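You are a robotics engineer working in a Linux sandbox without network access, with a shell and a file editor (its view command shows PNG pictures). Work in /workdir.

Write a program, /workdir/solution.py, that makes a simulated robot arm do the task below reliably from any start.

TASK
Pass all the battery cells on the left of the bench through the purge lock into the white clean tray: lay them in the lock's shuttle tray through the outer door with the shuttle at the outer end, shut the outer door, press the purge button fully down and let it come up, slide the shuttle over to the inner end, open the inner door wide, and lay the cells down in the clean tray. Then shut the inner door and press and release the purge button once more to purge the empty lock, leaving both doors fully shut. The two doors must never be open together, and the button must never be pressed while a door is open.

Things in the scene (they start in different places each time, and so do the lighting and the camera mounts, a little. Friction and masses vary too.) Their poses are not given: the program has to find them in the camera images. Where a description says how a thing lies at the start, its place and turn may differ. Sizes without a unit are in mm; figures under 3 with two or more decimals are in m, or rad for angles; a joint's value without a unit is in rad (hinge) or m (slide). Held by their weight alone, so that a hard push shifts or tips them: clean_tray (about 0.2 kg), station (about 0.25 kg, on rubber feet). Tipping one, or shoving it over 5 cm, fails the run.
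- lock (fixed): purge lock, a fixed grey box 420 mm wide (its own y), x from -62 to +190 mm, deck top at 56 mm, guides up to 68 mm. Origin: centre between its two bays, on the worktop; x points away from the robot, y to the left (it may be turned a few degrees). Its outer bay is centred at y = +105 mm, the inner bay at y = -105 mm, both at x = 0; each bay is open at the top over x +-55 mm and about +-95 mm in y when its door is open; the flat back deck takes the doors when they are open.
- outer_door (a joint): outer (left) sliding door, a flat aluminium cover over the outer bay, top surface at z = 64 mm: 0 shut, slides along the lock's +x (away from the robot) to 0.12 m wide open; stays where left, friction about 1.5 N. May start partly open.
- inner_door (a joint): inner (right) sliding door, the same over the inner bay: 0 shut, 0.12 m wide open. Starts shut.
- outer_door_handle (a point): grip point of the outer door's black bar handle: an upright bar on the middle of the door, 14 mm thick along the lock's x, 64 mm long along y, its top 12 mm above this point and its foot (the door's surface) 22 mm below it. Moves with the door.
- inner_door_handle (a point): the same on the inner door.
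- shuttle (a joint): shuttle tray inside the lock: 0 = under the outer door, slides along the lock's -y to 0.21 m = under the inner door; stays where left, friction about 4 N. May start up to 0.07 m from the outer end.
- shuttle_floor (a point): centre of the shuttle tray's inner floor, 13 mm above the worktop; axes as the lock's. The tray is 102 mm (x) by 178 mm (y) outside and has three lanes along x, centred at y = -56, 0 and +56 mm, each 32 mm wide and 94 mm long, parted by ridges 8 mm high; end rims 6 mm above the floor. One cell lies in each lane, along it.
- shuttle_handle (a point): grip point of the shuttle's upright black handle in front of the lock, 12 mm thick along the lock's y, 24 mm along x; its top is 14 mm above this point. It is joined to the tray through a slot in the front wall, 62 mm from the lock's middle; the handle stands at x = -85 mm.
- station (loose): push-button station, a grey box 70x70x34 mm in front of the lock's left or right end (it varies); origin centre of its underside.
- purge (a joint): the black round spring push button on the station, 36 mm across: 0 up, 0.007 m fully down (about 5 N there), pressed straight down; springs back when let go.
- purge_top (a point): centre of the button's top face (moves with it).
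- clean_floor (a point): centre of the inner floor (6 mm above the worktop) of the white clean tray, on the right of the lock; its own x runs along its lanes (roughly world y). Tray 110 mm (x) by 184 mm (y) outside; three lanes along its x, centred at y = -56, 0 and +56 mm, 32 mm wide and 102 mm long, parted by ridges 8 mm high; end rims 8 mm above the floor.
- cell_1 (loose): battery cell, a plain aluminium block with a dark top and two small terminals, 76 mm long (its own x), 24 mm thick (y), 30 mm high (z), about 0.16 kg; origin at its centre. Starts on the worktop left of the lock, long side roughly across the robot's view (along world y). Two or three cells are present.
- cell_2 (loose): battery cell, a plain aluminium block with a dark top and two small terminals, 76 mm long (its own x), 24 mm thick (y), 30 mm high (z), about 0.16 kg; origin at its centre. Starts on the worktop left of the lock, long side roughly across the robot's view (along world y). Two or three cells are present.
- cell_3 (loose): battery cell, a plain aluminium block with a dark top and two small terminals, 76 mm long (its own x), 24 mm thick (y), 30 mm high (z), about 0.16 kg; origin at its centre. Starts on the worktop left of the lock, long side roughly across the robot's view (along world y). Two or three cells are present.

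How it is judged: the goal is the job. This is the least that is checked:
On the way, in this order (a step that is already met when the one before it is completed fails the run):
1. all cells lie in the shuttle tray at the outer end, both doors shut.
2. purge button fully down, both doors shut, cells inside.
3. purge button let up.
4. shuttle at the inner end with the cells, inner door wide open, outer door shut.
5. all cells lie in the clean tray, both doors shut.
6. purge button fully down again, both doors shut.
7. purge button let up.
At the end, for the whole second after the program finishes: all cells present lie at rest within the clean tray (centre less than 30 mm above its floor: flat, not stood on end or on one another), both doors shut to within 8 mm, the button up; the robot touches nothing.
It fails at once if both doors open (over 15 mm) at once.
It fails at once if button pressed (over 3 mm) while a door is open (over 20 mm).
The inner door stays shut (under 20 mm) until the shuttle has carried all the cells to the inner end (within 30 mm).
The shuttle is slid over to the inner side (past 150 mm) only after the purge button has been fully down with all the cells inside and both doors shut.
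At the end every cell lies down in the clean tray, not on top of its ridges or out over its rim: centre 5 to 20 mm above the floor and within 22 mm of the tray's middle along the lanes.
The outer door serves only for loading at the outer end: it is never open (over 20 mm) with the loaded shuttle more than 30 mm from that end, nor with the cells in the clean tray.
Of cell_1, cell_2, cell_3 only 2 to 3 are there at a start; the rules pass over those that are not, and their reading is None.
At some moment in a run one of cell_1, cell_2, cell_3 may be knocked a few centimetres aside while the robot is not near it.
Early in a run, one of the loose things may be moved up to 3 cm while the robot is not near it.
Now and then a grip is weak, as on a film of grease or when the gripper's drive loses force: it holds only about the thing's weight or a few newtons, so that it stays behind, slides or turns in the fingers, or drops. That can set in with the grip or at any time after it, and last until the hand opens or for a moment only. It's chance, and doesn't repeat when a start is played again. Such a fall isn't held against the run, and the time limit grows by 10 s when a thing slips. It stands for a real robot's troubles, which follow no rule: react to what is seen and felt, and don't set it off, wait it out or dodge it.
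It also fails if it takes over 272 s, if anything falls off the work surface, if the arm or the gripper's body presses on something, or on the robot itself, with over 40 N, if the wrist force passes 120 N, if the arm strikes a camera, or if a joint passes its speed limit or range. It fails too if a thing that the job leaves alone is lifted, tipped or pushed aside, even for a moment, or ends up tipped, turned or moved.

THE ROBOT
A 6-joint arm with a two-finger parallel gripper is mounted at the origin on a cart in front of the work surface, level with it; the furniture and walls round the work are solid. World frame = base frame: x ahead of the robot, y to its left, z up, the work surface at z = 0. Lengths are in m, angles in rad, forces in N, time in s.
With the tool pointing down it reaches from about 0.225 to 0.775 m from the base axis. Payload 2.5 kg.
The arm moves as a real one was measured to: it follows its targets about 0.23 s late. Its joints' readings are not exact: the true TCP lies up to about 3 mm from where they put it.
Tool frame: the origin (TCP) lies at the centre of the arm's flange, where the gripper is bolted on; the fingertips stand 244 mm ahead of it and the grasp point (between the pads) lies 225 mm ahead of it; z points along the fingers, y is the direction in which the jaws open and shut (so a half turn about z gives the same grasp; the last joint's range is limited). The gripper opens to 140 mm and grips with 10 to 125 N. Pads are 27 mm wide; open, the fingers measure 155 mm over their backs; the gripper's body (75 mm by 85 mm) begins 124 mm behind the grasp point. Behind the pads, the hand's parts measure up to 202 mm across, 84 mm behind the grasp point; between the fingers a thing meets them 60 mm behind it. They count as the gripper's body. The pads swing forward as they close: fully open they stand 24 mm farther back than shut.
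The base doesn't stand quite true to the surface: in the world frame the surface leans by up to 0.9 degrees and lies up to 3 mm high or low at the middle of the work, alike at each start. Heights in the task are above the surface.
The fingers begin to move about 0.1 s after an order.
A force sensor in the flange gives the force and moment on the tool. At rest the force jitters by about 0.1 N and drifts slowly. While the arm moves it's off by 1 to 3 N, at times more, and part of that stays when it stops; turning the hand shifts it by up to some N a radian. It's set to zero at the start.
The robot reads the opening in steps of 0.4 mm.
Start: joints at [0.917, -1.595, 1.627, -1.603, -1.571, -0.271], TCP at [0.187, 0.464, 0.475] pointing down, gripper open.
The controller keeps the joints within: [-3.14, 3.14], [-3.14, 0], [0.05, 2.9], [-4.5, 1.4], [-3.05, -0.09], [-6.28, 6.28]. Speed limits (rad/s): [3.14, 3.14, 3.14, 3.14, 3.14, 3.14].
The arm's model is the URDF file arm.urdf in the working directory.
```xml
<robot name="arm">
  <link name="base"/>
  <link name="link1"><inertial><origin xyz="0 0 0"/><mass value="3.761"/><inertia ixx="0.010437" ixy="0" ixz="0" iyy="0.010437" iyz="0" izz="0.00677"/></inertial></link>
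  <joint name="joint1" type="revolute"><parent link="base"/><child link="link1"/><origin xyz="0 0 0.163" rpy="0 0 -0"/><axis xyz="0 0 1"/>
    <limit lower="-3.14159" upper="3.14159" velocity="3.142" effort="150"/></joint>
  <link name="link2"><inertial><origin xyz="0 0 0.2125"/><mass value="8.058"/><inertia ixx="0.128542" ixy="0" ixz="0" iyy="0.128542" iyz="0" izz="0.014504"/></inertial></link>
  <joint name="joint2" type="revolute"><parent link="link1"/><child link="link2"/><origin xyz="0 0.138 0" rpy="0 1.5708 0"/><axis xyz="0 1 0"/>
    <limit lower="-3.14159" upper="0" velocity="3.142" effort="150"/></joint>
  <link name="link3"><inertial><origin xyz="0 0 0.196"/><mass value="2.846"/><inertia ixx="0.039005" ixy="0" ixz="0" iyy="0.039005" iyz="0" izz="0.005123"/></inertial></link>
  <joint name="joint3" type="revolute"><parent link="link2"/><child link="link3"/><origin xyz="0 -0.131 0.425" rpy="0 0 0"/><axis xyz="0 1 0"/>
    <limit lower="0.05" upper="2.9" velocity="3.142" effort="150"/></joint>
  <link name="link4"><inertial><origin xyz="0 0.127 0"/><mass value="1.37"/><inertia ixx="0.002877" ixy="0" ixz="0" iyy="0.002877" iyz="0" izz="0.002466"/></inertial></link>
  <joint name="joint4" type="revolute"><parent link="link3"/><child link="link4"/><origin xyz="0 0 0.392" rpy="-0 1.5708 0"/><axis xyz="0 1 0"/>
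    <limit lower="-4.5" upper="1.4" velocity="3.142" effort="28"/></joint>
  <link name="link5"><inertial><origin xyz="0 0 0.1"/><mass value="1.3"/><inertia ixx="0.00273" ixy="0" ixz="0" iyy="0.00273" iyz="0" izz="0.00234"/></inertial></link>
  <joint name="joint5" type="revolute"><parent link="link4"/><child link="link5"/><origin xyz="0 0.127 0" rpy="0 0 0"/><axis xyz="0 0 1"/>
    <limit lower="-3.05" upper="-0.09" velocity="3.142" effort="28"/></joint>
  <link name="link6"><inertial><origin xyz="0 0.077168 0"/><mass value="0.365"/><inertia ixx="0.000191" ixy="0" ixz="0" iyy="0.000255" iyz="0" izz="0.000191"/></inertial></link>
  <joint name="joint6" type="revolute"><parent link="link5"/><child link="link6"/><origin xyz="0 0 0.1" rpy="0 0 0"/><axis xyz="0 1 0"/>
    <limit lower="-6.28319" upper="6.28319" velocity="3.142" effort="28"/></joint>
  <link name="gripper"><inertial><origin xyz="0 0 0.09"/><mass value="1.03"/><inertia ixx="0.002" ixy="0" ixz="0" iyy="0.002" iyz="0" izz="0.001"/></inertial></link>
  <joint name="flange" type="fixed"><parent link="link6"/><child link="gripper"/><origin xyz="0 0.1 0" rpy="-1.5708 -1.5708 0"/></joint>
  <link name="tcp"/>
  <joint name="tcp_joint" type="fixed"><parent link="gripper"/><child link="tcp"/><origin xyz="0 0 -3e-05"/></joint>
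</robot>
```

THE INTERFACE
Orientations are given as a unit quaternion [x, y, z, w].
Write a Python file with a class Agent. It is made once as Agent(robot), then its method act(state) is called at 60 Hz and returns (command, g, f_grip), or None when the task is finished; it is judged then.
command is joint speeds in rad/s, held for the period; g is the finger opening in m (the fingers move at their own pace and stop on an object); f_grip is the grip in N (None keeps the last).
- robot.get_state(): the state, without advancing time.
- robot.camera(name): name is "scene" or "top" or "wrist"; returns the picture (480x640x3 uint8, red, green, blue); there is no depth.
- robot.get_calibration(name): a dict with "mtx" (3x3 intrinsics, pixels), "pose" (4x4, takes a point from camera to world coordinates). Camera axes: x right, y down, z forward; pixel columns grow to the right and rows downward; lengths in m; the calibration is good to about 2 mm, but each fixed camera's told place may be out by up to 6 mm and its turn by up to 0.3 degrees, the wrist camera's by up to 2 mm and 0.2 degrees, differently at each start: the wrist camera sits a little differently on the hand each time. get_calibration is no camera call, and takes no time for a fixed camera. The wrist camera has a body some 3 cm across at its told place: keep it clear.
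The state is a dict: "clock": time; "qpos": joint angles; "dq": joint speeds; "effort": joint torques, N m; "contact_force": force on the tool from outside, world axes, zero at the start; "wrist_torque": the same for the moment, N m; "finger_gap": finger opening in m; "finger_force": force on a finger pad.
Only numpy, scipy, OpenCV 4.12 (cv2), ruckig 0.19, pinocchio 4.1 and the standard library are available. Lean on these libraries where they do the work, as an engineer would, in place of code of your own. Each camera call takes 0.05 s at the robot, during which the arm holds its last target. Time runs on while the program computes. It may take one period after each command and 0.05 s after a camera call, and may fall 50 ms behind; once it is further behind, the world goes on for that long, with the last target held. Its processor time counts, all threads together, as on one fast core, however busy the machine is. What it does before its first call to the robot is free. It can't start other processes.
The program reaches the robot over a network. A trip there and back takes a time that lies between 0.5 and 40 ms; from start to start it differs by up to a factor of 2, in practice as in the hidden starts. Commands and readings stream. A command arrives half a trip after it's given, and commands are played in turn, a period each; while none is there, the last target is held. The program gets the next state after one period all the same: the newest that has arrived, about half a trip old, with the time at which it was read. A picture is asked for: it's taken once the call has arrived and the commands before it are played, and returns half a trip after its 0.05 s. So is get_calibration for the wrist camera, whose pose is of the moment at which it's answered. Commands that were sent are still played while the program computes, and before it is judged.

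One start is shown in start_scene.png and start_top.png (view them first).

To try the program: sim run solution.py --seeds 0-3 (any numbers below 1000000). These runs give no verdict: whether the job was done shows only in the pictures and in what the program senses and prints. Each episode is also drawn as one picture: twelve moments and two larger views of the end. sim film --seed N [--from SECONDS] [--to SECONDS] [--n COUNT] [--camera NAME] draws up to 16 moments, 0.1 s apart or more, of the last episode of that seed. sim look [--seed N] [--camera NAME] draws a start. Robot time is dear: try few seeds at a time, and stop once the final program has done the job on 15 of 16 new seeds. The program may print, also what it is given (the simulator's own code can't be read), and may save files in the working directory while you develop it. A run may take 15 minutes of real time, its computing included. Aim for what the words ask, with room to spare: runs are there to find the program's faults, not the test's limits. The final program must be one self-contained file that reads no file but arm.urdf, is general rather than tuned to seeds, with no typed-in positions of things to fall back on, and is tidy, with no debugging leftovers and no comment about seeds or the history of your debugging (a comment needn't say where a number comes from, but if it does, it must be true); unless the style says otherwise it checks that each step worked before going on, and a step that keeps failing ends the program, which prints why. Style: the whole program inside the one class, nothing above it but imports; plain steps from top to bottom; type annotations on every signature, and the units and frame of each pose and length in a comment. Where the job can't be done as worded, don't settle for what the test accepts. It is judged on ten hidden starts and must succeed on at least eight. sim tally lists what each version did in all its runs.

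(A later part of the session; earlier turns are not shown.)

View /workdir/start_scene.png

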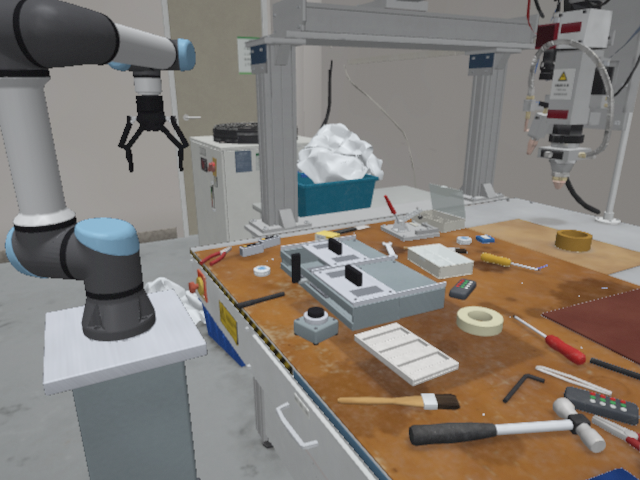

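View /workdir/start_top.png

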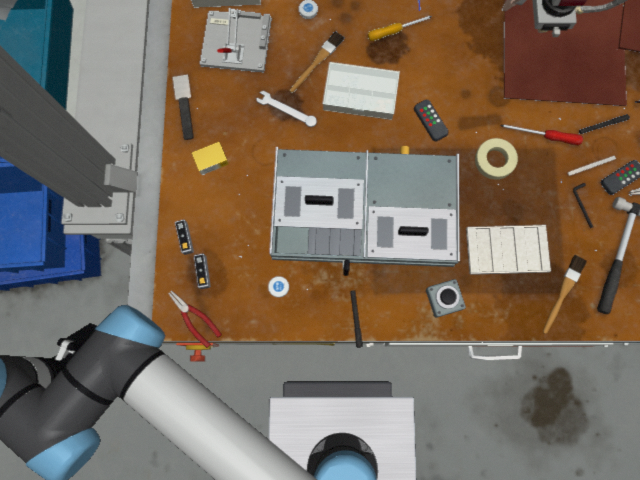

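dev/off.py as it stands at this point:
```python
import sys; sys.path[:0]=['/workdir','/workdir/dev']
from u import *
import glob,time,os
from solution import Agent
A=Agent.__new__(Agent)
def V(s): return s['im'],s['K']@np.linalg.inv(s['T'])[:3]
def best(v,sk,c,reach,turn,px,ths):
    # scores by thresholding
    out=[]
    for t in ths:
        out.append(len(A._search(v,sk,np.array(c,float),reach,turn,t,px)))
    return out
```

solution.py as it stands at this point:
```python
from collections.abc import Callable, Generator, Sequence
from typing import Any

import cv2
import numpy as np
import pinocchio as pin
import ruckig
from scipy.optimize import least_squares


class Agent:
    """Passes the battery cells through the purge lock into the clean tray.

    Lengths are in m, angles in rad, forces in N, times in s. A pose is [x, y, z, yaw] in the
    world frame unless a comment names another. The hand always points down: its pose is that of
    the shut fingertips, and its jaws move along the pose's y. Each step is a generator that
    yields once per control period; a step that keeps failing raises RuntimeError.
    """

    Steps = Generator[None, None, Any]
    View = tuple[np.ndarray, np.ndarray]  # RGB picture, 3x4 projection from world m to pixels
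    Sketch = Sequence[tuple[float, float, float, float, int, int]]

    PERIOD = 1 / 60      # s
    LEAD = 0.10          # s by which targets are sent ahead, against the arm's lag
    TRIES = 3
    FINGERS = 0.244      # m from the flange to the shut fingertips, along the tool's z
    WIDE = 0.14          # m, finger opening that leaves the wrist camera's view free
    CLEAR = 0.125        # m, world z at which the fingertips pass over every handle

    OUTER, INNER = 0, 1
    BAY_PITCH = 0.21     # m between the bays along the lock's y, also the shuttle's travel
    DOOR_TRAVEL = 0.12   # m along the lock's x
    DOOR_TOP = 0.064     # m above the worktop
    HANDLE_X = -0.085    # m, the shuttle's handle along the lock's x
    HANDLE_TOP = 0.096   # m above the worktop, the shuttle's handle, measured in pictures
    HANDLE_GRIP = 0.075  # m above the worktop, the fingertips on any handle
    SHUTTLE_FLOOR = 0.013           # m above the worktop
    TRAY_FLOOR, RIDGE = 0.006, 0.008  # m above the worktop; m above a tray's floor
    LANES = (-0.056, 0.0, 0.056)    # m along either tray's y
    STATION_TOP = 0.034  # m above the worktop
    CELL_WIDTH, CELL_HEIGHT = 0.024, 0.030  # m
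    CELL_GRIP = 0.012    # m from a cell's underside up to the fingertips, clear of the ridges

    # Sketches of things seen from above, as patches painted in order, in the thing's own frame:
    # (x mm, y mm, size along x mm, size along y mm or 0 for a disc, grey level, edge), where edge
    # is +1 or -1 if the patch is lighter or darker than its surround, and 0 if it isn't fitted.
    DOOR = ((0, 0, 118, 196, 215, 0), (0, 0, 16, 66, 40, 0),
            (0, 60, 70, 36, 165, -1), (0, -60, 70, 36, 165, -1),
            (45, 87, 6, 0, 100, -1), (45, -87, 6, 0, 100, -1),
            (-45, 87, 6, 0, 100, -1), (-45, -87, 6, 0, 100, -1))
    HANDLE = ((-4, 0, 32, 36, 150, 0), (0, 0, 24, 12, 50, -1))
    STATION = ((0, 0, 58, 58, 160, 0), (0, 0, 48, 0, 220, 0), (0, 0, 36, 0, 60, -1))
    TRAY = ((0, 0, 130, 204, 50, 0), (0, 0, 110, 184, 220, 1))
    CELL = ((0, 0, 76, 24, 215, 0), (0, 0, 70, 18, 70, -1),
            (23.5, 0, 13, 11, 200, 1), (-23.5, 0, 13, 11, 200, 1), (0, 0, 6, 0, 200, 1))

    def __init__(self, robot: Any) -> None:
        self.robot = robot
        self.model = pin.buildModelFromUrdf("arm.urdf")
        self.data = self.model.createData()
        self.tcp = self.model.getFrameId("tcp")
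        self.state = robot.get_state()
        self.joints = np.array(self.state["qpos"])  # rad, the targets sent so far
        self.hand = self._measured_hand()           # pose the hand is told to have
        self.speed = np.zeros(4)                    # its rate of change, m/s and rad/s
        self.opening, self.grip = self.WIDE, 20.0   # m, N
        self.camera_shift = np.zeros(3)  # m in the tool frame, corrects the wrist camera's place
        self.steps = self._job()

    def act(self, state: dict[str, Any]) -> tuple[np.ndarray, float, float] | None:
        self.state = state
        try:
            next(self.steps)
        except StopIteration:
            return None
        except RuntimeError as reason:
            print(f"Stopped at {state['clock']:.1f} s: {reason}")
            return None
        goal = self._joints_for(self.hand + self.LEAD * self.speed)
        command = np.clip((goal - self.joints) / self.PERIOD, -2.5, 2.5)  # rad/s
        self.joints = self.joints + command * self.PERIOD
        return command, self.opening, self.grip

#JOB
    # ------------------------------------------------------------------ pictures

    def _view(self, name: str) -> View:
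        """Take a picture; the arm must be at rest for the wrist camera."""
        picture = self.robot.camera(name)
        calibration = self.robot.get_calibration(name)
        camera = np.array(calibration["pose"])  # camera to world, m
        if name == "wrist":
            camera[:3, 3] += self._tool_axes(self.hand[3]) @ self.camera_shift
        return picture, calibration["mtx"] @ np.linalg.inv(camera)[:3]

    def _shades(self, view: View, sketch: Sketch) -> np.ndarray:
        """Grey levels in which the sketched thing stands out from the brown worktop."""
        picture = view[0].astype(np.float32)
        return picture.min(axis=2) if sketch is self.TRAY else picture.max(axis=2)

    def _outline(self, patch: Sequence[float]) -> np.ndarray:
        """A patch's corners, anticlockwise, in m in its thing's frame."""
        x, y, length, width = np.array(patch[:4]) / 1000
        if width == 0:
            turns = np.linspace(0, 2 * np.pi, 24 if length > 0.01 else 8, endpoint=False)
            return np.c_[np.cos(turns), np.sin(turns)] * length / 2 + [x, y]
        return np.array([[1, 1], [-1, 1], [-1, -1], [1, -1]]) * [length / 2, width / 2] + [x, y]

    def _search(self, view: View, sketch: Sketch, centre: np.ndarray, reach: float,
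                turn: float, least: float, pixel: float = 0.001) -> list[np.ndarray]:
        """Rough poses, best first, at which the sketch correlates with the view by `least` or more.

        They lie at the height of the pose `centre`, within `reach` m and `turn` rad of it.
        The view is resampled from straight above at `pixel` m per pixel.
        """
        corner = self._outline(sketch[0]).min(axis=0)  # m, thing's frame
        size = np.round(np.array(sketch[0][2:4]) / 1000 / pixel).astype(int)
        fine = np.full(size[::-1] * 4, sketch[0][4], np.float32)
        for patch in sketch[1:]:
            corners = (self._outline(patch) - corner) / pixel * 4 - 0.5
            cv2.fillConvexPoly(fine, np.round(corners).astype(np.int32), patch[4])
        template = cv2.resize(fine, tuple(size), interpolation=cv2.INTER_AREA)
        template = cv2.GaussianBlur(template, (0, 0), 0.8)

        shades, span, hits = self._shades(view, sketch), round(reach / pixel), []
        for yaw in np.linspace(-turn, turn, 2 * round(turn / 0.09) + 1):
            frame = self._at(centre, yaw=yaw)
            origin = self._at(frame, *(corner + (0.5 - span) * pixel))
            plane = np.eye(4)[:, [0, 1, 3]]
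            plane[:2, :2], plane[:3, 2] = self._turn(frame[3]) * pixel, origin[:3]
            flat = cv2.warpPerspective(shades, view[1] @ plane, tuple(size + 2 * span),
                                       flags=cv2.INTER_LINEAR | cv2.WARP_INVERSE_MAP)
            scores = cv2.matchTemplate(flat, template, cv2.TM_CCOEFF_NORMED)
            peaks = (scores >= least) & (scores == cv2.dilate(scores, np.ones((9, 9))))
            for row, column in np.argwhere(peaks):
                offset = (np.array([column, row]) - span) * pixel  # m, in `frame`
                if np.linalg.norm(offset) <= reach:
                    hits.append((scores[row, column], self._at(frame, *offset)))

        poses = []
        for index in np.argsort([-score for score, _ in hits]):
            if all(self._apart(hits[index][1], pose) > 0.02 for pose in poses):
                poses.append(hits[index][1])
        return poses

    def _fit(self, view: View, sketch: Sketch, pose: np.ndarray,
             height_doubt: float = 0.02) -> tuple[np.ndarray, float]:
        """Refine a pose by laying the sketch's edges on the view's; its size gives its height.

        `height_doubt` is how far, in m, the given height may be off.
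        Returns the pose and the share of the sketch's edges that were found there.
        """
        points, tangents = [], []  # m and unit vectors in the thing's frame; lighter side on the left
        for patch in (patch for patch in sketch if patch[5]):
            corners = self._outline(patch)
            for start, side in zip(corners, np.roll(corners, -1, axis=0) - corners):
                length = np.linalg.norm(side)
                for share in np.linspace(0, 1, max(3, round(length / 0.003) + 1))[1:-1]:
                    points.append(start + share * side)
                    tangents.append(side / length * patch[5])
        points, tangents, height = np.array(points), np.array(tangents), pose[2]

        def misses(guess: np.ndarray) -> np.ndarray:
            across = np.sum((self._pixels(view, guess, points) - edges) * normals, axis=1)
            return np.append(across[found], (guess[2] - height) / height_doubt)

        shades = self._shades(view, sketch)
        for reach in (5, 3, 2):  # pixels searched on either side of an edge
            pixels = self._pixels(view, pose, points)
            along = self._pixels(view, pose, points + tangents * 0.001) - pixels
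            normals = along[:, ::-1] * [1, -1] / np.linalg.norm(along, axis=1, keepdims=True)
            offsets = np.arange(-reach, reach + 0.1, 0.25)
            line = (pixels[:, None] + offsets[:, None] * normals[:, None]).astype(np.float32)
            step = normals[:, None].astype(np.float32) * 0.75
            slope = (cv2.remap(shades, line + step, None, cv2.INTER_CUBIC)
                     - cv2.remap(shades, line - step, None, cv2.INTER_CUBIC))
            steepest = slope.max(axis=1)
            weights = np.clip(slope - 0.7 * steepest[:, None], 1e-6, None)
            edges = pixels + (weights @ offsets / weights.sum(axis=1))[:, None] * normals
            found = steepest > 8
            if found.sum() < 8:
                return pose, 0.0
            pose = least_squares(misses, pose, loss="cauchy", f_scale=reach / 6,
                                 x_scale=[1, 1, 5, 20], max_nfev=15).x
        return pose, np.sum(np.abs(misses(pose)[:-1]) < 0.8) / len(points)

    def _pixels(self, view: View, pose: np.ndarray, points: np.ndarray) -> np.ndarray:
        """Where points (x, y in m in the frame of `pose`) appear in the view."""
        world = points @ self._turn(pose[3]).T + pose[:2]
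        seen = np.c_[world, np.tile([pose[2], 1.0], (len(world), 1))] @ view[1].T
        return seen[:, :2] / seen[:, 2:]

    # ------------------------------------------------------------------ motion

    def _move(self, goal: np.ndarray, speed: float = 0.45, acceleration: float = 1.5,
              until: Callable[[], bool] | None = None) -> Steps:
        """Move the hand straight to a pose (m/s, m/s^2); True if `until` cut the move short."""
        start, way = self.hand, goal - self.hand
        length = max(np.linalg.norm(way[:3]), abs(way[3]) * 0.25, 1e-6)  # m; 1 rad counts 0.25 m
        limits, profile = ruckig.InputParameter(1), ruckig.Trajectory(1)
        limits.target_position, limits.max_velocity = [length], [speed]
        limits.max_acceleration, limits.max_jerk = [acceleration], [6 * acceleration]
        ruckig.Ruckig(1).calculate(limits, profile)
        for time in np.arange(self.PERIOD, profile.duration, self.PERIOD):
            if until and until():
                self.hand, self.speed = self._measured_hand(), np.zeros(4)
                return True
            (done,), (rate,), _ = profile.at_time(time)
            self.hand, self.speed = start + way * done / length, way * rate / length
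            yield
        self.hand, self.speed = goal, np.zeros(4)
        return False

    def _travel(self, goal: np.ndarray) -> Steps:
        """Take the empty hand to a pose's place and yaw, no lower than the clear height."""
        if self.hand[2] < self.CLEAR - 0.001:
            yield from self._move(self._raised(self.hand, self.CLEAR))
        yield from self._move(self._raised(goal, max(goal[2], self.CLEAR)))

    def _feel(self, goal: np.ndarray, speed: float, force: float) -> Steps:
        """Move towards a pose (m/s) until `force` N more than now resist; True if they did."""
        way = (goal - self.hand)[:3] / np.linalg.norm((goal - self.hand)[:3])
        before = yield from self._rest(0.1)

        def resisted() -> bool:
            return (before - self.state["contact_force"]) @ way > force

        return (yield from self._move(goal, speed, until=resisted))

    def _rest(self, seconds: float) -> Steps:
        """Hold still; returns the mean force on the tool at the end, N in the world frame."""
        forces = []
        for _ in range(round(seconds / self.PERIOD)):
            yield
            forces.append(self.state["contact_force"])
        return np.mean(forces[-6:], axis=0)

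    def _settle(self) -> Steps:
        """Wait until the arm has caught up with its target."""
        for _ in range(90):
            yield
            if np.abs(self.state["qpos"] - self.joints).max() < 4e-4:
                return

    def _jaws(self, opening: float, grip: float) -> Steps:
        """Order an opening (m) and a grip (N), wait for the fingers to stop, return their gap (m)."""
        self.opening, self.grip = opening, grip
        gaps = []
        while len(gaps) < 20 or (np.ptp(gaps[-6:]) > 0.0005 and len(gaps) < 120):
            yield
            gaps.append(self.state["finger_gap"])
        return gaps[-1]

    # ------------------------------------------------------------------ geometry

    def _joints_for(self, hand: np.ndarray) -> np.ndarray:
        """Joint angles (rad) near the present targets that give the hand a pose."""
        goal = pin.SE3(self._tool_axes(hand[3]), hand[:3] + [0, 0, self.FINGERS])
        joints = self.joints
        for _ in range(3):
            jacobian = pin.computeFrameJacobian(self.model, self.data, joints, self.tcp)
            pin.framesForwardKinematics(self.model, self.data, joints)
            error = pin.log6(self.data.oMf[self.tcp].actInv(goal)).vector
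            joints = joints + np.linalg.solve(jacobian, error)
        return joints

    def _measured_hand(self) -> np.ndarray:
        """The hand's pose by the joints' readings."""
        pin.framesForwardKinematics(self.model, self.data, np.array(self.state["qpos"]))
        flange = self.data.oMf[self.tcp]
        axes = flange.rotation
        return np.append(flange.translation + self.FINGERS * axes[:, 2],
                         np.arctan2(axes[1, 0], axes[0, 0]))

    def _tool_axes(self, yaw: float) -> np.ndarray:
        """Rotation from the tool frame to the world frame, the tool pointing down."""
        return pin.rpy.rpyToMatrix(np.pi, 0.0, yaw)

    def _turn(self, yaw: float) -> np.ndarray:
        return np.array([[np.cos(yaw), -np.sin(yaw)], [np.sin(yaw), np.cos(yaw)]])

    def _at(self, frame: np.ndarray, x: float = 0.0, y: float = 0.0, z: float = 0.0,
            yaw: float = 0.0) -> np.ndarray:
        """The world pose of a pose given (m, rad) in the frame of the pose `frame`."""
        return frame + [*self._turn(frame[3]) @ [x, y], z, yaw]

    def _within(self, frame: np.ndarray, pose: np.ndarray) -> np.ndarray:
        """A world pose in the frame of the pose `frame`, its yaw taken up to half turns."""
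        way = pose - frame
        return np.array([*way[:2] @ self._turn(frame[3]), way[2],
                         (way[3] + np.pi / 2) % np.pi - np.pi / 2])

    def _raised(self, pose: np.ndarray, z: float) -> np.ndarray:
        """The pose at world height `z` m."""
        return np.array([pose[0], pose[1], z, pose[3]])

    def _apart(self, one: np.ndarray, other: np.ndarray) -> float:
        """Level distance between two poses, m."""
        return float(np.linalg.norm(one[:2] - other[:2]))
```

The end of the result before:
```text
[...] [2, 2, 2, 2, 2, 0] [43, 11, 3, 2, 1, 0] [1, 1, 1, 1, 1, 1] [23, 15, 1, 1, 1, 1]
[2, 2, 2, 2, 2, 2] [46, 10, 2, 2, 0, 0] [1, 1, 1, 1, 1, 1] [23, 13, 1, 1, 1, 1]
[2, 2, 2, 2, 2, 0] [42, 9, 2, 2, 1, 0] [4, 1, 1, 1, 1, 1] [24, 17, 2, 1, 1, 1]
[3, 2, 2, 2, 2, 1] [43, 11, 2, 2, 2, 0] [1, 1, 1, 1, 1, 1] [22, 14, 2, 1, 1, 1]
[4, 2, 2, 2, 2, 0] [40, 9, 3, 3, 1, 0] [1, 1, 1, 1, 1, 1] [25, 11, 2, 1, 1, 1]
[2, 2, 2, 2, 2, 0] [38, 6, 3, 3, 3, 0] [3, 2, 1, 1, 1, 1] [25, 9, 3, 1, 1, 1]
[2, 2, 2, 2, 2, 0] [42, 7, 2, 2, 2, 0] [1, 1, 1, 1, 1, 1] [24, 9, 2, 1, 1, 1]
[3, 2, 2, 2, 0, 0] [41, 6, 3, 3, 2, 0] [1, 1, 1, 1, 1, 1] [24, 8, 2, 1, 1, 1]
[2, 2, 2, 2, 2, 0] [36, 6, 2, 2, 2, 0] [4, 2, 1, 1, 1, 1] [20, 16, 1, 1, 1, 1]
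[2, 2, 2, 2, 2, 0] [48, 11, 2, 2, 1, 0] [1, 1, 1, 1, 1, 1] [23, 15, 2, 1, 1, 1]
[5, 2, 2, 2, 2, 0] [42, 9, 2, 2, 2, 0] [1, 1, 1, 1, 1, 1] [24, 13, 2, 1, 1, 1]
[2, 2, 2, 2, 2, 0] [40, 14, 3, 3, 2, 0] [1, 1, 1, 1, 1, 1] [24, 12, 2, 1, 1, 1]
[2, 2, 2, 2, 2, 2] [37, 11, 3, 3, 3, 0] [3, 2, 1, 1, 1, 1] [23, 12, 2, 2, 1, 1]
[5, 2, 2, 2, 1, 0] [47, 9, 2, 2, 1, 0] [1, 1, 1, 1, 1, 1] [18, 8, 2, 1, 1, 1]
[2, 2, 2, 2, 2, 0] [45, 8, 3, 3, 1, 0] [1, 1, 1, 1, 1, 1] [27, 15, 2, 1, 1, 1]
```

```bash
cd /workdir; python - <<'E'
import sys; sys.path.insert(0,'dev')
from off import *
S,L=load('p1')
Ag=Agent
for p0 in ([0.4653,0.2858,0.03,0.2047],[ 0.504,0.366,0.03,-0.1029]):
  for sk in (A.CELL[1:2],A.CELL[2:4]):
    D=[]
    for n in ['cells','outer','mid']:
        v=V(S[n]); p=A._search(v,A.CELL,np.array(p0),.02,.1,.5)[0]; p,_=A._fit(v,A.CELL,p); p,q=A._fit(v,sk,p)
        c=S[n]['T'][:3,3]; d=p[:3]-c; D.append((c,d/np.linalg.norm(d)))
    M=sum(np.eye(3)-np.outer(d,d) for c,d in D); b=sum((np.eye(3)-np.outer(d,d))@c for c,d in D); X=np.linalg.solve(M,b); print(X)
  p=np.r_[X,p[3]]; p[2]=.023; v=V(S['cells'])
  g=v[0].max(2).astype(np.float32)
  def prof(pts): 
      u=A._pixels(v,p,pts).astype(np.float32); return cv2.remap(g,u[None],None,cv2.INTER_CUBIC)[0]
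  def ed(t,y):
      d=np.gradient(y); i=[k for k in range(5,len(t)-5) if abs(d[k])==abs(d[k-5:k+6]).max() and abs(d[k])>1.5]; return [(round(t[k]*1000,1),int(np.sign(d[k]))) for k in i]
  t=np.arange(-.045,.045,.0002)
  print(ed(t,np.mean([prof(np.c_[t,0*t+y]) for y in np.linspace(-.002,.002,7)],0)))
  t=np.arange(-.018,.018,.0002)
  for x0 in (.011,.024,-.024): print(ed(t,np.mean([prof(np.c_[0*t+x0+x,t]) for x in np.linspace(-.004,.004,9)],0)))
E
```

```text
[0.4601 0.2867 0.0468]
[0.4607 0.287  0.0474]
[(np.float64(-34.6), 1), (np.float64(-31.4), -1), (np.float64(-27.8), 1), (np.float64(-14.8), -1), (np.float64(0.8), 1), (np.float64(5.8), -1), (np.float64(20.8), 1), (np.float64(33.6), -1), (np.float64(37.6), 1), (np.float64(40.8), -1)]
[(np.float64(-13.0), -1), (np.float64(6.0), 1), (np.float64(8.8), -1), (np.float64(10.8), 1)]
[(np.float64(-15.0), 1), (np.float64(-12.8), -1), (np.float64(-8.6), 1), (np.float64(1.8), -1), (np.float64(6.0), 1), (np.float64(8.8), -1)]
[(np.float64(-15.2), 1), (np.float64(-13.0), -1), (np.float64(-9.0), 1), (np.float64(1.8), -1), (np.float64(6.0), 1), (np.float64(8.8), -1)]
[0.5003 0.3672 0.0212]
[0.503  0.367  0.0217]
[(np.float64(-36.4), 1), (np.float64(-32.8), -1), (np.float64(-29.0), 1), (np.float64(-16.4), -1), (np.float64(-1.6), 1), (np.float64(4.8), -1), (np.float64(19.4), 1), (np.float64(32.0), -1), (np.float64(35.8), 1), (np.float64(39.0), -1)]
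[(np.float64(-14.0), -1), (np.float64(-11.6), 1), (np.float64(-9.4), -1), (np.float64(9.8), 1), (np.float64(11.8), -1)]
[(np.float64(-13.8), -1), (np.float64(-11.8), 1), (np.float64(-9.4), -1), (np.float64(-4.8), 1), (np.float64(5.6), -1), (np.float64(9.8), 1), (np.float64(11.8), -1)]
[(np.float64(-14.0), -1), (np.float64(-11.8), 1), (np.float64(-9.2), -1), (np.float64(-5.2), 1), (np.float64(5.6), -1), (np.float64(9.6), 1), (np.float64(12.0), -1)]
```

```bash
cd /workdir; cat > dev/job.txt <<'E'
    # ------------------------------------------------------------------ the job

    def _job(self) -> Steps:
        self._survey()
        yield from self._measure_lock()

        yield from self._slide_shuttle(self.OUTER)
        yield from self._slide_door(self.OUTER, self.DOOR_TRAVEL)
        yield from self._fill("shuttle", self._see_shuttle, self.bench)
        yield from self._slide_door(self.OUTER, 0.0)
        yield from self._purge()

        yield from self._slide_shuttle(self.INNER)
        yield from self._slide_door(self.INNER, self.DOOR_TRAVEL)
        inner_bay = [self._at(self.bays[self.INNER], z=self.SHUTTLE_FLOOR + self.CELL_HEIGHT)]
        yield from self._fill("clean tray", self._see_tray, inner_bay)
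        yield from self._slide_door(self.INNER, 0.0)
        yield from self._purge()

        yield from self._fill("clean tray", self._see_tray, [])
        print(f"Done at {self.state['clock']:.1f} s: {self.count} cells are in the clean tray")

    def _survey(self) -> None:
        """Find everything roughly in the top camera's picture."""
        view = self._view("top")
        middle = np.linalg.solve(view[1][:, [0, 1, 3]], [320, 240, 1])  # of the picture, at z = 0
        middle = np.array([*middle[:2] / middle[2], self.DOOR_TOP, 0.0])
        doors = self._find(view, self.DOOR, middle, 0.4, 0.27, pixel=0.002)[:2]
        if len(doors) < 2:
            raise RuntimeError("the top camera doesn't show the lock's two doors")
        outer, inner = doors if doors[0][1] > doors[1][1] else doors[::-1]
        self._set_lock(outer, inner)
        lock = self._at(self.bays[self.INNER], y=self.BAY_PITCH / 2)

        trays = self._find(view, self.TRAY, self._at(lock, y=-0.35, z=self.TRAY_TOP), 0.2,
                           np.pi / 2, pixel=0.002)
        buttons = self._find(view, self.BUTTON, self._at(lock, x=-0.15, z=self.BUTTON_TOP), 0.35, 0.0)
        self.bench = self._find(view, self.CELL, self._at(lock, -0.05, 0.35, self.CELL_HEIGHT), 0.22,
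                                np.pi / 2, pixel=0.0015)
        self.count = len(self.bench)
        if not (trays and buttons and 2 <= self.count <= 3):
            raise RuntimeError(f"the top camera shows {len(trays)} clean trays, "
                               f"{len(buttons)} buttons and {self.count} cells")
        self.tray, self.button = trays[0], buttons[0]

    def _set_lock(self, outer: np.ndarray, inner: np.ndarray) -> None:
        """Place the bays (their centres on the worktop) from the doors' tops, the inner one shut."""
        inner_bay = np.array([*inner[:2], inner[2] - self.DOOR_TOP, (outer[3] + inner[3]) / 2])
        self.bays = [self._at(inner_bay, y=self.BAY_PITCH, z=outer[2] - inner[2]), inner_bay]
        self.doors = [self._within(self.bays[self.OUTER], outer)[0], 0.0]  # m open

    def _measure_lock(self) -> Steps:
        """Measure the lock from close by, and the wrist camera's place on the hand with it.

        An error in the camera's place turns with the hand, so it shows as a shift of the inner
        door between two pictures taken a quarter turn apart.
        """
        first = yield from self._see_door(self.INNER, np.pi / 2)
        first_axes = self._tool_axes(self.hand[3])[:2, :2]
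        inner = yield from self._see_door(self.INNER, 0.0)
        axes = self._tool_axes(self.hand[3])[:2, :2]
        self.camera_shift[:2] = np.linalg.solve(first_axes - axes, inner[:2] - first[:2])
        inner[:2] += axes @ self.camera_shift[:2]
        outer = yield from self._see_door(self.OUTER, 0.0)
        self._set_lock(outer, inner)

    def _slide_door(self, side: int, goal: float) -> Steps:
        """Slide a door to its stop at `goal` m open."""
        bay = self.bays[side]
        for _ in range(self.TRIES):
            yield from self._drag(self._at(bay, self.doors[side], 0.0, self.HANDLE_GRIP, np.pi / 2),
                                  self._at(bay, goal, 0.0, self.HANDLE_GRIP, np.pi / 2), goal > 0)
            door = yield from self._see_door(side, np.pi / 2)
            self.doors[side] = self._within(bay, door)[0]
            if abs(self.doors[side] - goal) < 0.003:
                return
        raise RuntimeError(f"the {self.SIDES[side]} door stays {self.doors[side] * 1000:.0f} mm open, "
                           f"not {goal * 1000:.0f} mm")

    def _slide_shuttle(self, side: int) -> Steps:
        """Slide the shuttle to its stop under one of the doors."""
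        goal = self._at(self.bays[side], self.HANDLE_X, 0.0, self.HANDLE_GRIP)
        handle = yield from self._see_handle(self._at(self.bays[self.OUTER], self.HANDLE_X, -0.02))
        for _ in range(self.TRIES):
            yield from self._drag(handle, goal, side == self.INNER)
            handle = yield from self._see_handle(goal)
            if self._apart(handle, goal) < 0.003:
                return
        raise RuntimeError(f"the shuttle stays {self._apart(handle, goal) * 1000:.0f} mm short of "
                           f"the {self.SIDES[side]} end")

    def _drag(self, handle: np.ndarray, goal: np.ndarray, rightwards: bool) -> Steps:
        """Grip a handle and take it to the stop at `goal`, along the hand's -y if `rightwards`."""
        past = -0.004 if rightwards else 0.004  # m along the hand's y
        if (yield from self._reach(handle, 0.044)):
            yield from self._jaws(0.0, 20.0)
            yield from self._feel(self._at(goal, y=-past), 0.12, 25.0)
            yield from self._settle()
            yield from self._feel(self._at(goal, y=past), 0.008, 9.0)
            yield from self._jaws(0.044, 20.0)

    def _purge(self) -> Steps:
        """Press the button down to its stop and let it come up."""
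        for _ in range(self.TRIES):
            view = yield from self._look(self._at(self.button, yaw=-self.button[3]))
            buttons = self._find(view, self.BUTTON, self.button, 0.07, 0.0, height_doubt=0.002)
            if not buttons:
                continue
            self.button = np.append(buttons[0][:3], self.bays[self.INNER][3])
            if (yield from self._reach(self._at(self.button, z=0.006), 0.0)):
                stopped = yield from self._feel(self._at(self.button, z=-0.014), 0.007, 10.0, hold=0.3)
                depth = self.button[2] - self.hand[2]  # m
                yield from self._move(self._at(self.button, z=0.01), 0.04)
                if stopped and depth > 0.004:
                    return
        raise RuntimeError("the purge button can't be found or won't go fully down")

    def _fill(self, name: str, see: Callable[[], Steps], sources: list[np.ndarray]) -> Steps:
        """Bring cells from near the poses `sources` until a tray's lanes are seen to hold them all."""
        for _ in range(self.count + 2 * self.TRIES):
            floor, cells = yield from see()
            lanes = [self._at(floor, y=y) for y in self.LANES]
            free = [lane for lane in lanes if not any(self._lies_in(lane, cell) for cell in cells)]
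            if len(lanes) - len(free) >= self.count:
                return
            strays = [cell for cell in cells if not any(self._lies_in(lane, cell) for lane in lanes)]
            cell = yield from self._next_cell(strays + sources, lanes)
            if (yield from self._pick(cell)):
                yield from self._lay(max(free, key=lambda lane: self._apart(lane, cell)))
        raise RuntimeError(f"the cells keep failing to get into the {name}")

    def _lies_in(self, lane: np.ndarray, cell: np.ndarray) -> bool:
        x, y, z, yaw = self._within(lane, cell)
        return abs(x) < 0.015 and abs(y) + abs(yaw) * 0.038 < 0.0055

    def _next_cell(self, places: list[np.ndarray], lanes: list[np.ndarray]) -> Steps:
        for place in list(places):
            view = yield from self._look(place)
            cells = [cell for cell in self._find(view, self.CELL, place, 0.1, np.pi / 2)
                     if not any(self._lies_in(lane, cell) for lane in lanes)]
            if cells:
                return cells[0]
        raise RuntimeError("a cell can't be found")

    def _pick(self, cell: np.ndarray) -> Steps:
        grasp = self._at(cell, z=self.CELL_GRIP - self.CELL_HEIGHT)
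        if not (yield from self._reach(grasp, 0.040)):
            return False
        gap = yield from self._jaws(0.0, 40.0)
        yield from self._move(self._raised(grasp, 0.095), 0.2, 0.8)
        yield from self._settle()
        self._view("wrist")
        return self.state["finger_gap"] > 0.02

    def _lay(self, lane: np.ndarray) -> Steps:
        goal = self._at(lane, z=self.CELL_GRIP)
        yield from self._move(self._raised(goal, self.hand[2]), 0.2, 0.8)
        yield from self._settle()
        self._view("wrist")
        yield from self._feel(self._at(goal, z=0.014), 0.08, 8.0)
        yield from self._settle()
        yield from self._feel(self._at(goal, z=-0.008), 0.015, 4.0)
        yield from self._jaws(0.038, 20.0)

    def _reach(self, goal: np.ndarray, opening: float) -> Steps:
        """Come down on a pose with the fingers `opening` m apart; False if something is in the way."""
        yield from self._rise()
        self.opening = opening
        yield from self._move(self._raised(goal, self.CLEAR))
        yield from self._settle()
        blocked = yield from self._feel(goal, 0.08, 8.0)
        yield from self._settle()
        return not blocked

    # ------------------------------------------------------------------ looking

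    def _see_door(self, side: int, turn: float) -> Steps:
        """Pose of a door's top, seen with the hand over its handle, turned `turn` rad from the lock."""
        door = self._at(self.bays[side], self.doors[side], 0.0, self.DOOR_TOP)
        ...

E
python - <<'E'
s=open('/workdir/dev/skel.py').read(); j=open('/workdir/dev/job.txt').read()
j=j[:j.index('    def _see_door')]+'''    def _see_door(self, side: int, turn: float, expected: float) -> Steps:
        """Pose of a door's top, seen from over its handle if it is `expected` m open.

        The hand is turned `turn` rad from the lock.
        """
        door = self._at(self.bays[side], expected, 0.0, self.DOOR_TOP)
        for _ in range(self.TRIES):
            view = yield from self._look(self._at(door, yaw=turn), ahead=0.0)
            for pose in self._find(view, self.DOOR, door, 0.14, 0.0, pixel=0.002):
                return pose
        raise RuntimeError(f"the {self.SIDES[side]} door can't be seen")

    def _see_handle(self, expected: np.ndarray) -> Steps:
        """The hand's pose for gripping the shuttle's handle, looked for from over `expected`."""
        outer, inner = (self._at(bay, self.HANDLE_X, 0.0, self.HANDLE_TOP) for bay in self.bays)
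        for place in (expected, outer, (outer + inner) / 2, inner):
            view = yield from self._look(place)
            place = self._raised(place, (outer[2] + inner[2]) / 2)
            for pose in self._find(view, self.HANDLE, place, 0.07, 0.0, height_doubt=0.0005, least=0.45):
                x, y, _, _ = self._within(outer, pose)
                if abs(x) < 0.012:
                    top = outer + (inner - outer) * -y / self.BAY_PITCH
                    return self._at(top, z=self.HANDLE_GRIP - self.HANDLE_TOP)
        raise RuntimeError("the shuttle's handle can't be seen")

    def _see_shuttle(self) -> Steps:
        """Poses of the shuttle's floor, at the outer end, and of the tops of the cells on it."""
        floor = self._at(self.bays[self.OUTER], z=self.SHUTTLE_FLOOR)
        view = yield from self._look(floor)
        return floor, self._find(view, self.CELL, self._at(floor, z=self.CELL_HEIGHT), 0.1, np.pi / 2)

    def _see_tray(self) -> Steps:
        """Poses of the clean tray's floor and of the tops of the cells on it."""
        for _ in range(self.TRIES):
            view = yield from self._look(self.tray)
            for self.tray in self._find(view, self.TRAY, self.tray, 0.07, 0.36, pixel=0.002):
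                floor = self._at(self.tray, z=-self.RIDGE)
                top = self._at(floor, z=self.CELL_HEIGHT)
                return floor, self._find(view, self.CELL, top, 0.1, np.pi / 2)
        raise RuntimeError("the clean tray can't be seen")

    def _look(self, place: np.ndarray, ahead: float | None = None) -> Steps:
        """The wrist camera's view from straight over a pose, or with the hand `ahead` m behind it."""
        yield from self._rise()
        self.opening = self.WIDE
        hand = self._at(place, x=-(self.camera_ahead if ahead is None else ahead))
        yield from self._move(self._raised(hand, self.CLEAR + 0.015))
        yield from self._settle()
        return self._view("wrist")

    def _find(self, view: View, sketch: Sketch, centre: np.ndarray, reach: float, turn: float,
              pixel: float = 0.001, height_doubt: float = 0.02, least: float = 0.7) -> list[np.ndarray]:
        """Exact poses of the things like a sketch of whose edges a share `least` or more shows."""
        poses = []
        for rough in self._search(view, sketch, centre, reach, turn, 0.55, pixel)[:8]:
            pose, share = self._fit(view, sketch, rough, height_doubt)
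            if share >= least and all(self._apart(pose, other) > 0.02 for other in poses):
                poses.append(pose)
        return poses

'''
j=j.replace('self._see_door(self.INNER, np.pi / 2)','self._see_door(self.INNER, np.pi / 2, 0.0)').replace('self._see_door(self.INNER, 0.0)','self._see_door(self.INNER, 0.0, 0.0)').replace('self._see_door(self.OUTER, 0.0)','self._see_door(self.OUTER, 0.0, self.doors[self.OUTER])').replace('self._see_door(side, np.pi / 2)','self._see_door(side, np.pi / 2, goal)')
s=s.replace('#JOB\n',j)
s=s.replace("    OUTER, INNER = 0, 1\n","    OUTER, INNER = 0, 1\n    SIDES = (\"outer\", \"inner\")\n")
s=s.replace("    TRAY_FLOOR, RIDGE = 0.006, 0.008  # m above the worktop; m above a tray's floor\n","    TRAY_TOP = 0.014     # m above the worktop\n    RIDGE = 0.008        # m above a tray's floor\n")
s=s.replace("    STATION_TOP = 0.034  # m above the worktop\n","    BUTTON_TOP = 0.048   # m above the worktop\n").replace('STATION = (','BUTTON = (')
s=s.replace("""(0, 0, 70, 18, 70, -1),
            (23.5, 0, 13, 11, 200, 1), (-23.5, 0, 13, 11, 200, 1)""","""(0, 0, 69, 19.4, 70, -1),
            (24.2, 0, 12.3, 10.2, 200, 1), (-24.2, 0, 12.3, 10.2, 200, 1)""")
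s=s.replace("        self.steps = self._job()","""        camera = np.append(robot.get_calibration("wrist")["pose"][:3, 3], 0.0)
        self.camera_ahead = self._within(self.hand, camera)[0]  # m along the hand's x
        self.steps = self._job()""")
a=s.index('    def _travel'); b=s.index('    def _rest')
s=s[:a]+'''    def _rise(self) -> Steps:
        """Take the empty hand straight up to the clear height."""
        if self.hand[2] < self.CLEAR - 0.001:
            yield from self._move(self._raised(self.hand, self.CLEAR))

    def _feel(self, goal: np.ndarray, speed: float, force: float, hold: float = 0.0) -> Steps:
        """Move towards a pose (m/s) until `force` N more than now resist; True if they did."""
        way = (goal - self.hand)[:3] / np.linalg.norm((goal - self.hand)[:3])
        before = yield from self._rest(0.1)

        def resisted() -> bool:
            return (before - self.state["contact_force"]) @ way > force

        stopped = yield from self._move(goal, speed, until=resisted)
        if hold:
            yield from self._rest(hold)
        return stopped

'''+s[b:]
s=s.replace("""            across = np.sum((self._pixels(view, guess, points) - edges) * normals, axis=1)
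            return np.append(across[found], (guess[2] - height) / height_doubt)
""","""            across = np.sum((self._pixels(view, guess, points) - edges) * normals, axis=1)
            return np.append(across[found] + guess[4], [(guess[2] - height) / height_doubt, guess[4] * 2])
""").replace("""            pose = least_squares(misses, pose, loss="cauchy", f_scale=reach / 6,
                                 x_scale=[1, 1, 5, 20], max_nfev=15).x
        return pose, np.sum(np.abs(misses(pose)[:-1]) < 0.8) / len(points)""","""            best = least_squares(misses, np.append(pose, 0.0), loss="cauchy", f_scale=reach / 6,
                                 x_scale=[0.001, 0.001, 0.005, 0.02, 1], max_nfev=15)
            pose = best.x[:4]
        return pose, np.sum(np.abs(best.fun[:-2]) < 0.8) / len(points)""")
open('/workdir/solution.py','w').write(s)
E
cat > dev/tail.py <<'E'

import pickle
np.set_printoptions(precision=4,suppress=True,linewidth=200)
Sol=Agent
class Agent(Sol):
    def __init__(s,r):
        s.log=[]; s.shots={}; s.ev=[]; s.tag=None; super().__init__(r)
    def P(s,*a): s.ev.append(' '.join(map(str,(f"{s.state['clock']:.1f}",)+a)))
    def dump(s):
        pickle.dump((s.shots,np.array(s.log)),open(f'dev/d/r{s.tag}.pkl','wb')); open(f'dev/d/r{s.tag}.txt','w').write('\n'.join(s.ev)+'\n')
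    def act(s,st):
        try: o=super().act(st)
        except Exception:
            s.dump(); raise
        s.log.append(np.r_[st['clock'],s.hand,s._measured_hand()[:3],st['contact_force'],st['finger_gap'],st['finger_force'],st['wrist_torque'],s.opening])
        if o is None: s.dump(); print('tag',s.tag,'shift',s.camera_shift*1000)
        return o
    def _view(s,n):
        v=super()._view(n)
        if s.tag is None: s.tag=int(v[0].sum()%100000)
        k=str(len(s.shots)); s.shots[k]=dict(im=v[0],P=v[1],hand=s.hand.copy(),t=s.state['clock']); s.P('view',k,n,s.hand); return v
    def _fit(s,v,sk,*a,**k):
        p,q=super()._fit(v,sk,*a,**k)
        if q>.4: s.P('   fit',[n for n in dir(Sol) if getattr(Sol,n) is sk],p,round(q,2))
        return p,q
    def _feel(s,g,*a,**k):
        n=len(s.log); r=yield from super()._feel(g,*a,**k); F=np.array(s.log[n:])[:,8:11]
        s.P('feel',a,r,'left mm',(g-s.hand)[:3]*1000,'dF',F[-1]-F[0]); return r
    def _jaws(s,*a):
        r=yield from super()._jaws(*a); s.P('jaws',a,r,round(s.state['finger_force'],1),s.state['contact_force']); return r
E
cat > dev/go.sh <<'E'
cd /workdir; cat solution.py dev/tail.py $2 > dev/t.py; sim run dev/t.py --seeds $1
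E
time sh dev/go.sh 4; cat dev/d/r*.txt
```

```text
seed 4: ran (79.8 s, 1.01 s of it while the program computed)
  peaks (forces smoothed over 0.04 s; joint_speed as a share of its limit): {'wrist_N': 40.03, 'joint_speed': 0.57}
  printed:
    Stopped at 78.5 s: the purge button can't be found or won't go fully down
    tag 16679 shift [-1.1882  0.4554  0.    ]
seed 4 drawn, picture: /workdir/pics/film_19_4.png
1 run
0.0 view 0 top [0.1867 0.4638 0.2311 1.188 ]
0.0    fit ['DOOR'] [ 0.5431 -0.0824  0.0574 -0.0613] 1.0
0.0    fit ['DOOR'] [ 0.6286  0.1219  0.0557 -0.0668] 1.0
0.0    fit ['TRAY'] [ 0.5042 -0.32    0.0165 -0.0393] 1.0
0.0    fit ['BUTTON'] [ 0.4171 -0.1639  0.0417 -0.0604] 1.0
0.0    fit ['BUTTON'] [ 0.496   0.3573  0.0414 12.559 ] 0.42
0.0    fit ['BUTTON'] [  0.6363   0.1044   0.0413 -12.5893] 0.75
0.0    fit ['BUTTON'] [  0.6395   0.145    0.0412 -14.3586] 0.71
0.0    fit ['BUTTON'] [ 0.5499 -0.1057  0.0412 -0.9619] 0.75
0.0    fit ['BUTTON'] [ 0.5541 -0.065   0.0316 -1.5374] 0.75
0.0    fit ['CELL'] [0.4594 0.2869 0.0162 0.1876] 1.0
0.0    fit ['CELL'] [ 0.4999  0.3684  0.0189 -0.1202] 0.99
3.0 view 1 wrist [ 0.5431 -0.0824  0.14    1.5067]
3.0    fit ['DOOR'] [ 0.5493 -0.0845  0.0612 -0.0512] 0.97
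4.8 view 2 wrist [ 0.5431 -0.0824  0.14   -0.0641]
4.8    fit ['DOOR'] [ 0.5509 -0.0854  0.0602 -0.0537] 0.99
6.2 view 3 wrist [ 0.6286  0.1226  0.14   -0.0641]
6.2    fit ['DOOR'] [ 0.6343  0.1206  0.058  -0.0534] 1.0
7.7 view 4 wrist [ 0.4063  0.1122  0.14   -0.0535]
7.7    fit ['HANDLE'] [ 0.4741  0.062   0.0911 -0.0539] 0.65
9.7 feel (0.08, 8.0) False left mm [0. 0. 0.] dF [-0.0115  0.0224  0.3546]
10.4 jaws (0.0, 20.0) 0.011172 21.3 [-0.5659  6.4204  2.817 ]
11.2 feel (0.12, 25.0) False left mm [0. 0. 0.] dF [ 0.3322 -5.7941  0.2731]
13.9 feel (0.008, 9.0) False left mm [0. 0. 0.] dF [ 0.6965 -3.5941 -1.0033]
14.2 jaws (0.044, 20.0) 0.04389 0.0 [0.4293 4.1185 0.3864]
15.8 view 5 wrist [ 0.4074  0.1322  0.14   -0.0535]
15.8    fit ['HANDLE'] [ 0.4778  0.1307  0.0911 -0.0505] 0.95
18.6 feel (0.08, 8.0) False left mm [0. 0. 0.] dF [-0.3446 -0.1616 -0.3558]
19.3 jaws (0.0, 20.0) 0.013167 21.6 [ 0.9846 -0.6129  1.1694]
20.0 feel (0.12, 25.0) False left mm [0. 0. 0.] dF [-0.4849 -1.4338 -1.5569]
21.5 feel (0.008, 9.0) True left mm [2.192  0.1118 0.117 ] dF [-8.6485 -0.5701  5.1087]
21.8 jaws (0.044, 20.0) 0.04389 0.0 [ 1.0299 -0.4506  0.4215]
23.1 view 6 wrist [0.6808 0.1175 0.14   1.5173]
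23.1    fit ['DOOR'] [ 0.6822  0.1177  0.0589 -0.0508] 0.98
25.0 view 7 wrist [ 0.4923  0.1276  0.14   -0.0535]
26.4 view 8 wrist [0.3918 0.274  0.14   0.1876]
26.4    fit ['CELL'] [ 0.5025  0.3665  0.0245 -0.1031] 1.0
26.4    fit ['CELL'] [0.4538 0.2999 0.0257 0.2044] 1.0
29.5 feel (0.08, 8.0) False left mm [0. 0. 0.] dF [ 0.1793  0.5164 -1.1333]
30.2 jaws (0.0, 40.0) 0.021945 42.1 [0.3507 4.5484 3.1284]
31.4 view 9 wrist [ 0.5025  0.3665  0.095  -0.1031]
33.7 view 10 wrist [ 0.5579  0.068   0.095  -0.0535]
34.8 feel (0.08, 8.0) False left mm [0. 0. 0.] dF [-0.8016  0.0087 -1.1086]
36.2 feel (0.015, 4.0) True left mm [  0.0452  -0.0005 -10.9155] dF [ 0.0774 -0.2389 -0.5024]
36.5 jaws (0.038, 20.0) 0.037905 0.0 [ 0.7907  4.4275 -0.1974]
38.2 view 11 wrist [ 0.4923  0.1276  0.14   -0.0535]
38.2    fit ['CELL'] [ 0.5594  0.0689  0.0402 -0.052 ] 1.0
39.6 view 12 wrist [0.3918 0.274  0.14   0.1876]
39.6    fit ['CELL'] [0.4538 0.2999 0.0257 0.2042] 1.0
42.5 feel (0.08, 8.0) False left mm [0. 0. 0.] dF [-0.071  -0.0359 -0.2905]
43.2 jaws (0.0, 40.0) 0.021945 41.8 [0.4115 3.3909 3.547 ]
44.4 view 13 wrist [0.4538 0.2999 0.095  0.2042]
46.2 view 14 wrist [ 0.5609  0.1239  0.095  -0.0535]
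47.3 feel (0.08, 8.0) False left mm [0. 0. 0.] dF [ 0.23   -0.6018 -0.1486]
48.7 feel (0.015, 4.0) True left mm [  0.1068   0.0152 -10.8657] dF [ 0.1902  0.0262 -0.2928]
49.0 jaws (0.038, 20.0) 0.037905 0.0 [0.8498 4.363  0.1574]
50.7 view 15 wrist [ 0.4923  0.1276  0.14   -0.0535]
50.7    fit ['CELL'] [ 0.5613  0.1243  0.0398 -0.0513] 1.0
50.7    fit ['CELL'] [ 0.5595  0.0689  0.0408 -0.0521] 1.0
53.7 feel (0.08, 8.0) False left mm [0. 0. 0.] dF [-0.201  -0.2532 -0.5185]
54.4 jaws (0.0, 20.0) 0.013167 21.9 [ 0.9777 -0.771   0.8288]
55.7 feel (0.12, 25.0) False left mm [0. 0. 0.] dF [2.2826 3.5753 2.1652]
57.9 feel (0.008, 9.0) True left mm [-5.3549 -0.3003 -0.7194] dF [ 8.6007  0.4549 -6.4729]
58.2 jaws (0.044, 20.0) 0.04389 0.0 [ 1.048  -0.917   0.0167]
59.5 view 16 wrist [0.5609 0.1239 0.14   1.5173]
59.5    fit ['DOOR'] [ 0.5626  0.1245  0.0593 -0.052 ] 0.97
61.3 view 17 wrist [ 0.3483 -0.1639  0.14    0.    ]
61.3    fit ['BUTTON'] [ 0.423  -0.168   0.0418 -0.0612] 1.0
63.6 feel (0.08, 8.0) False left mm [0. 0. 0.] dF [-0.5566  0.3199  2.8273]
65.7 feel (0.007, 10.0) True left mm [ -0.3426   0.4515 -20.6538] dF [-1.5032  1.5037 -1.4596]
67.6 view 18 wrist [ 0.3542 -0.168   0.14    0.    ]
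67.6    fit ['BUTTON'] [ 0.4228 -0.1678  0.0419 -0.0581] 1.0
69.9 feel (0.08, 8.0) False left mm [0. 0. 0.] dF [-0.2221 -0.3381  1.8209]
72.0 feel (0.007, 10.0) True left mm [ -0.3475   0.4503 -20.6965] dF [-1.1214  0.8328 -2.1567]
73.9 view 19 wrist [ 0.354  -0.1678  0.14    0.    ]
73.9    fit ['BUTTON'] [ 0.4228 -0.1679  0.0419 -0.0535] 1.0
76.2 feel (0.08, 8.0) False left mm [0. 0. 0.] dF [0.1637 0.0267 1.7504]
78.3 feel (0.007, 10.0) True left mm [ -0.3484   0.4635 -20.6792] dF [-0.4629  1.2869 -2.2712]

real	2m42.761s
user	0m0.047s
sys	0m0.004s
```

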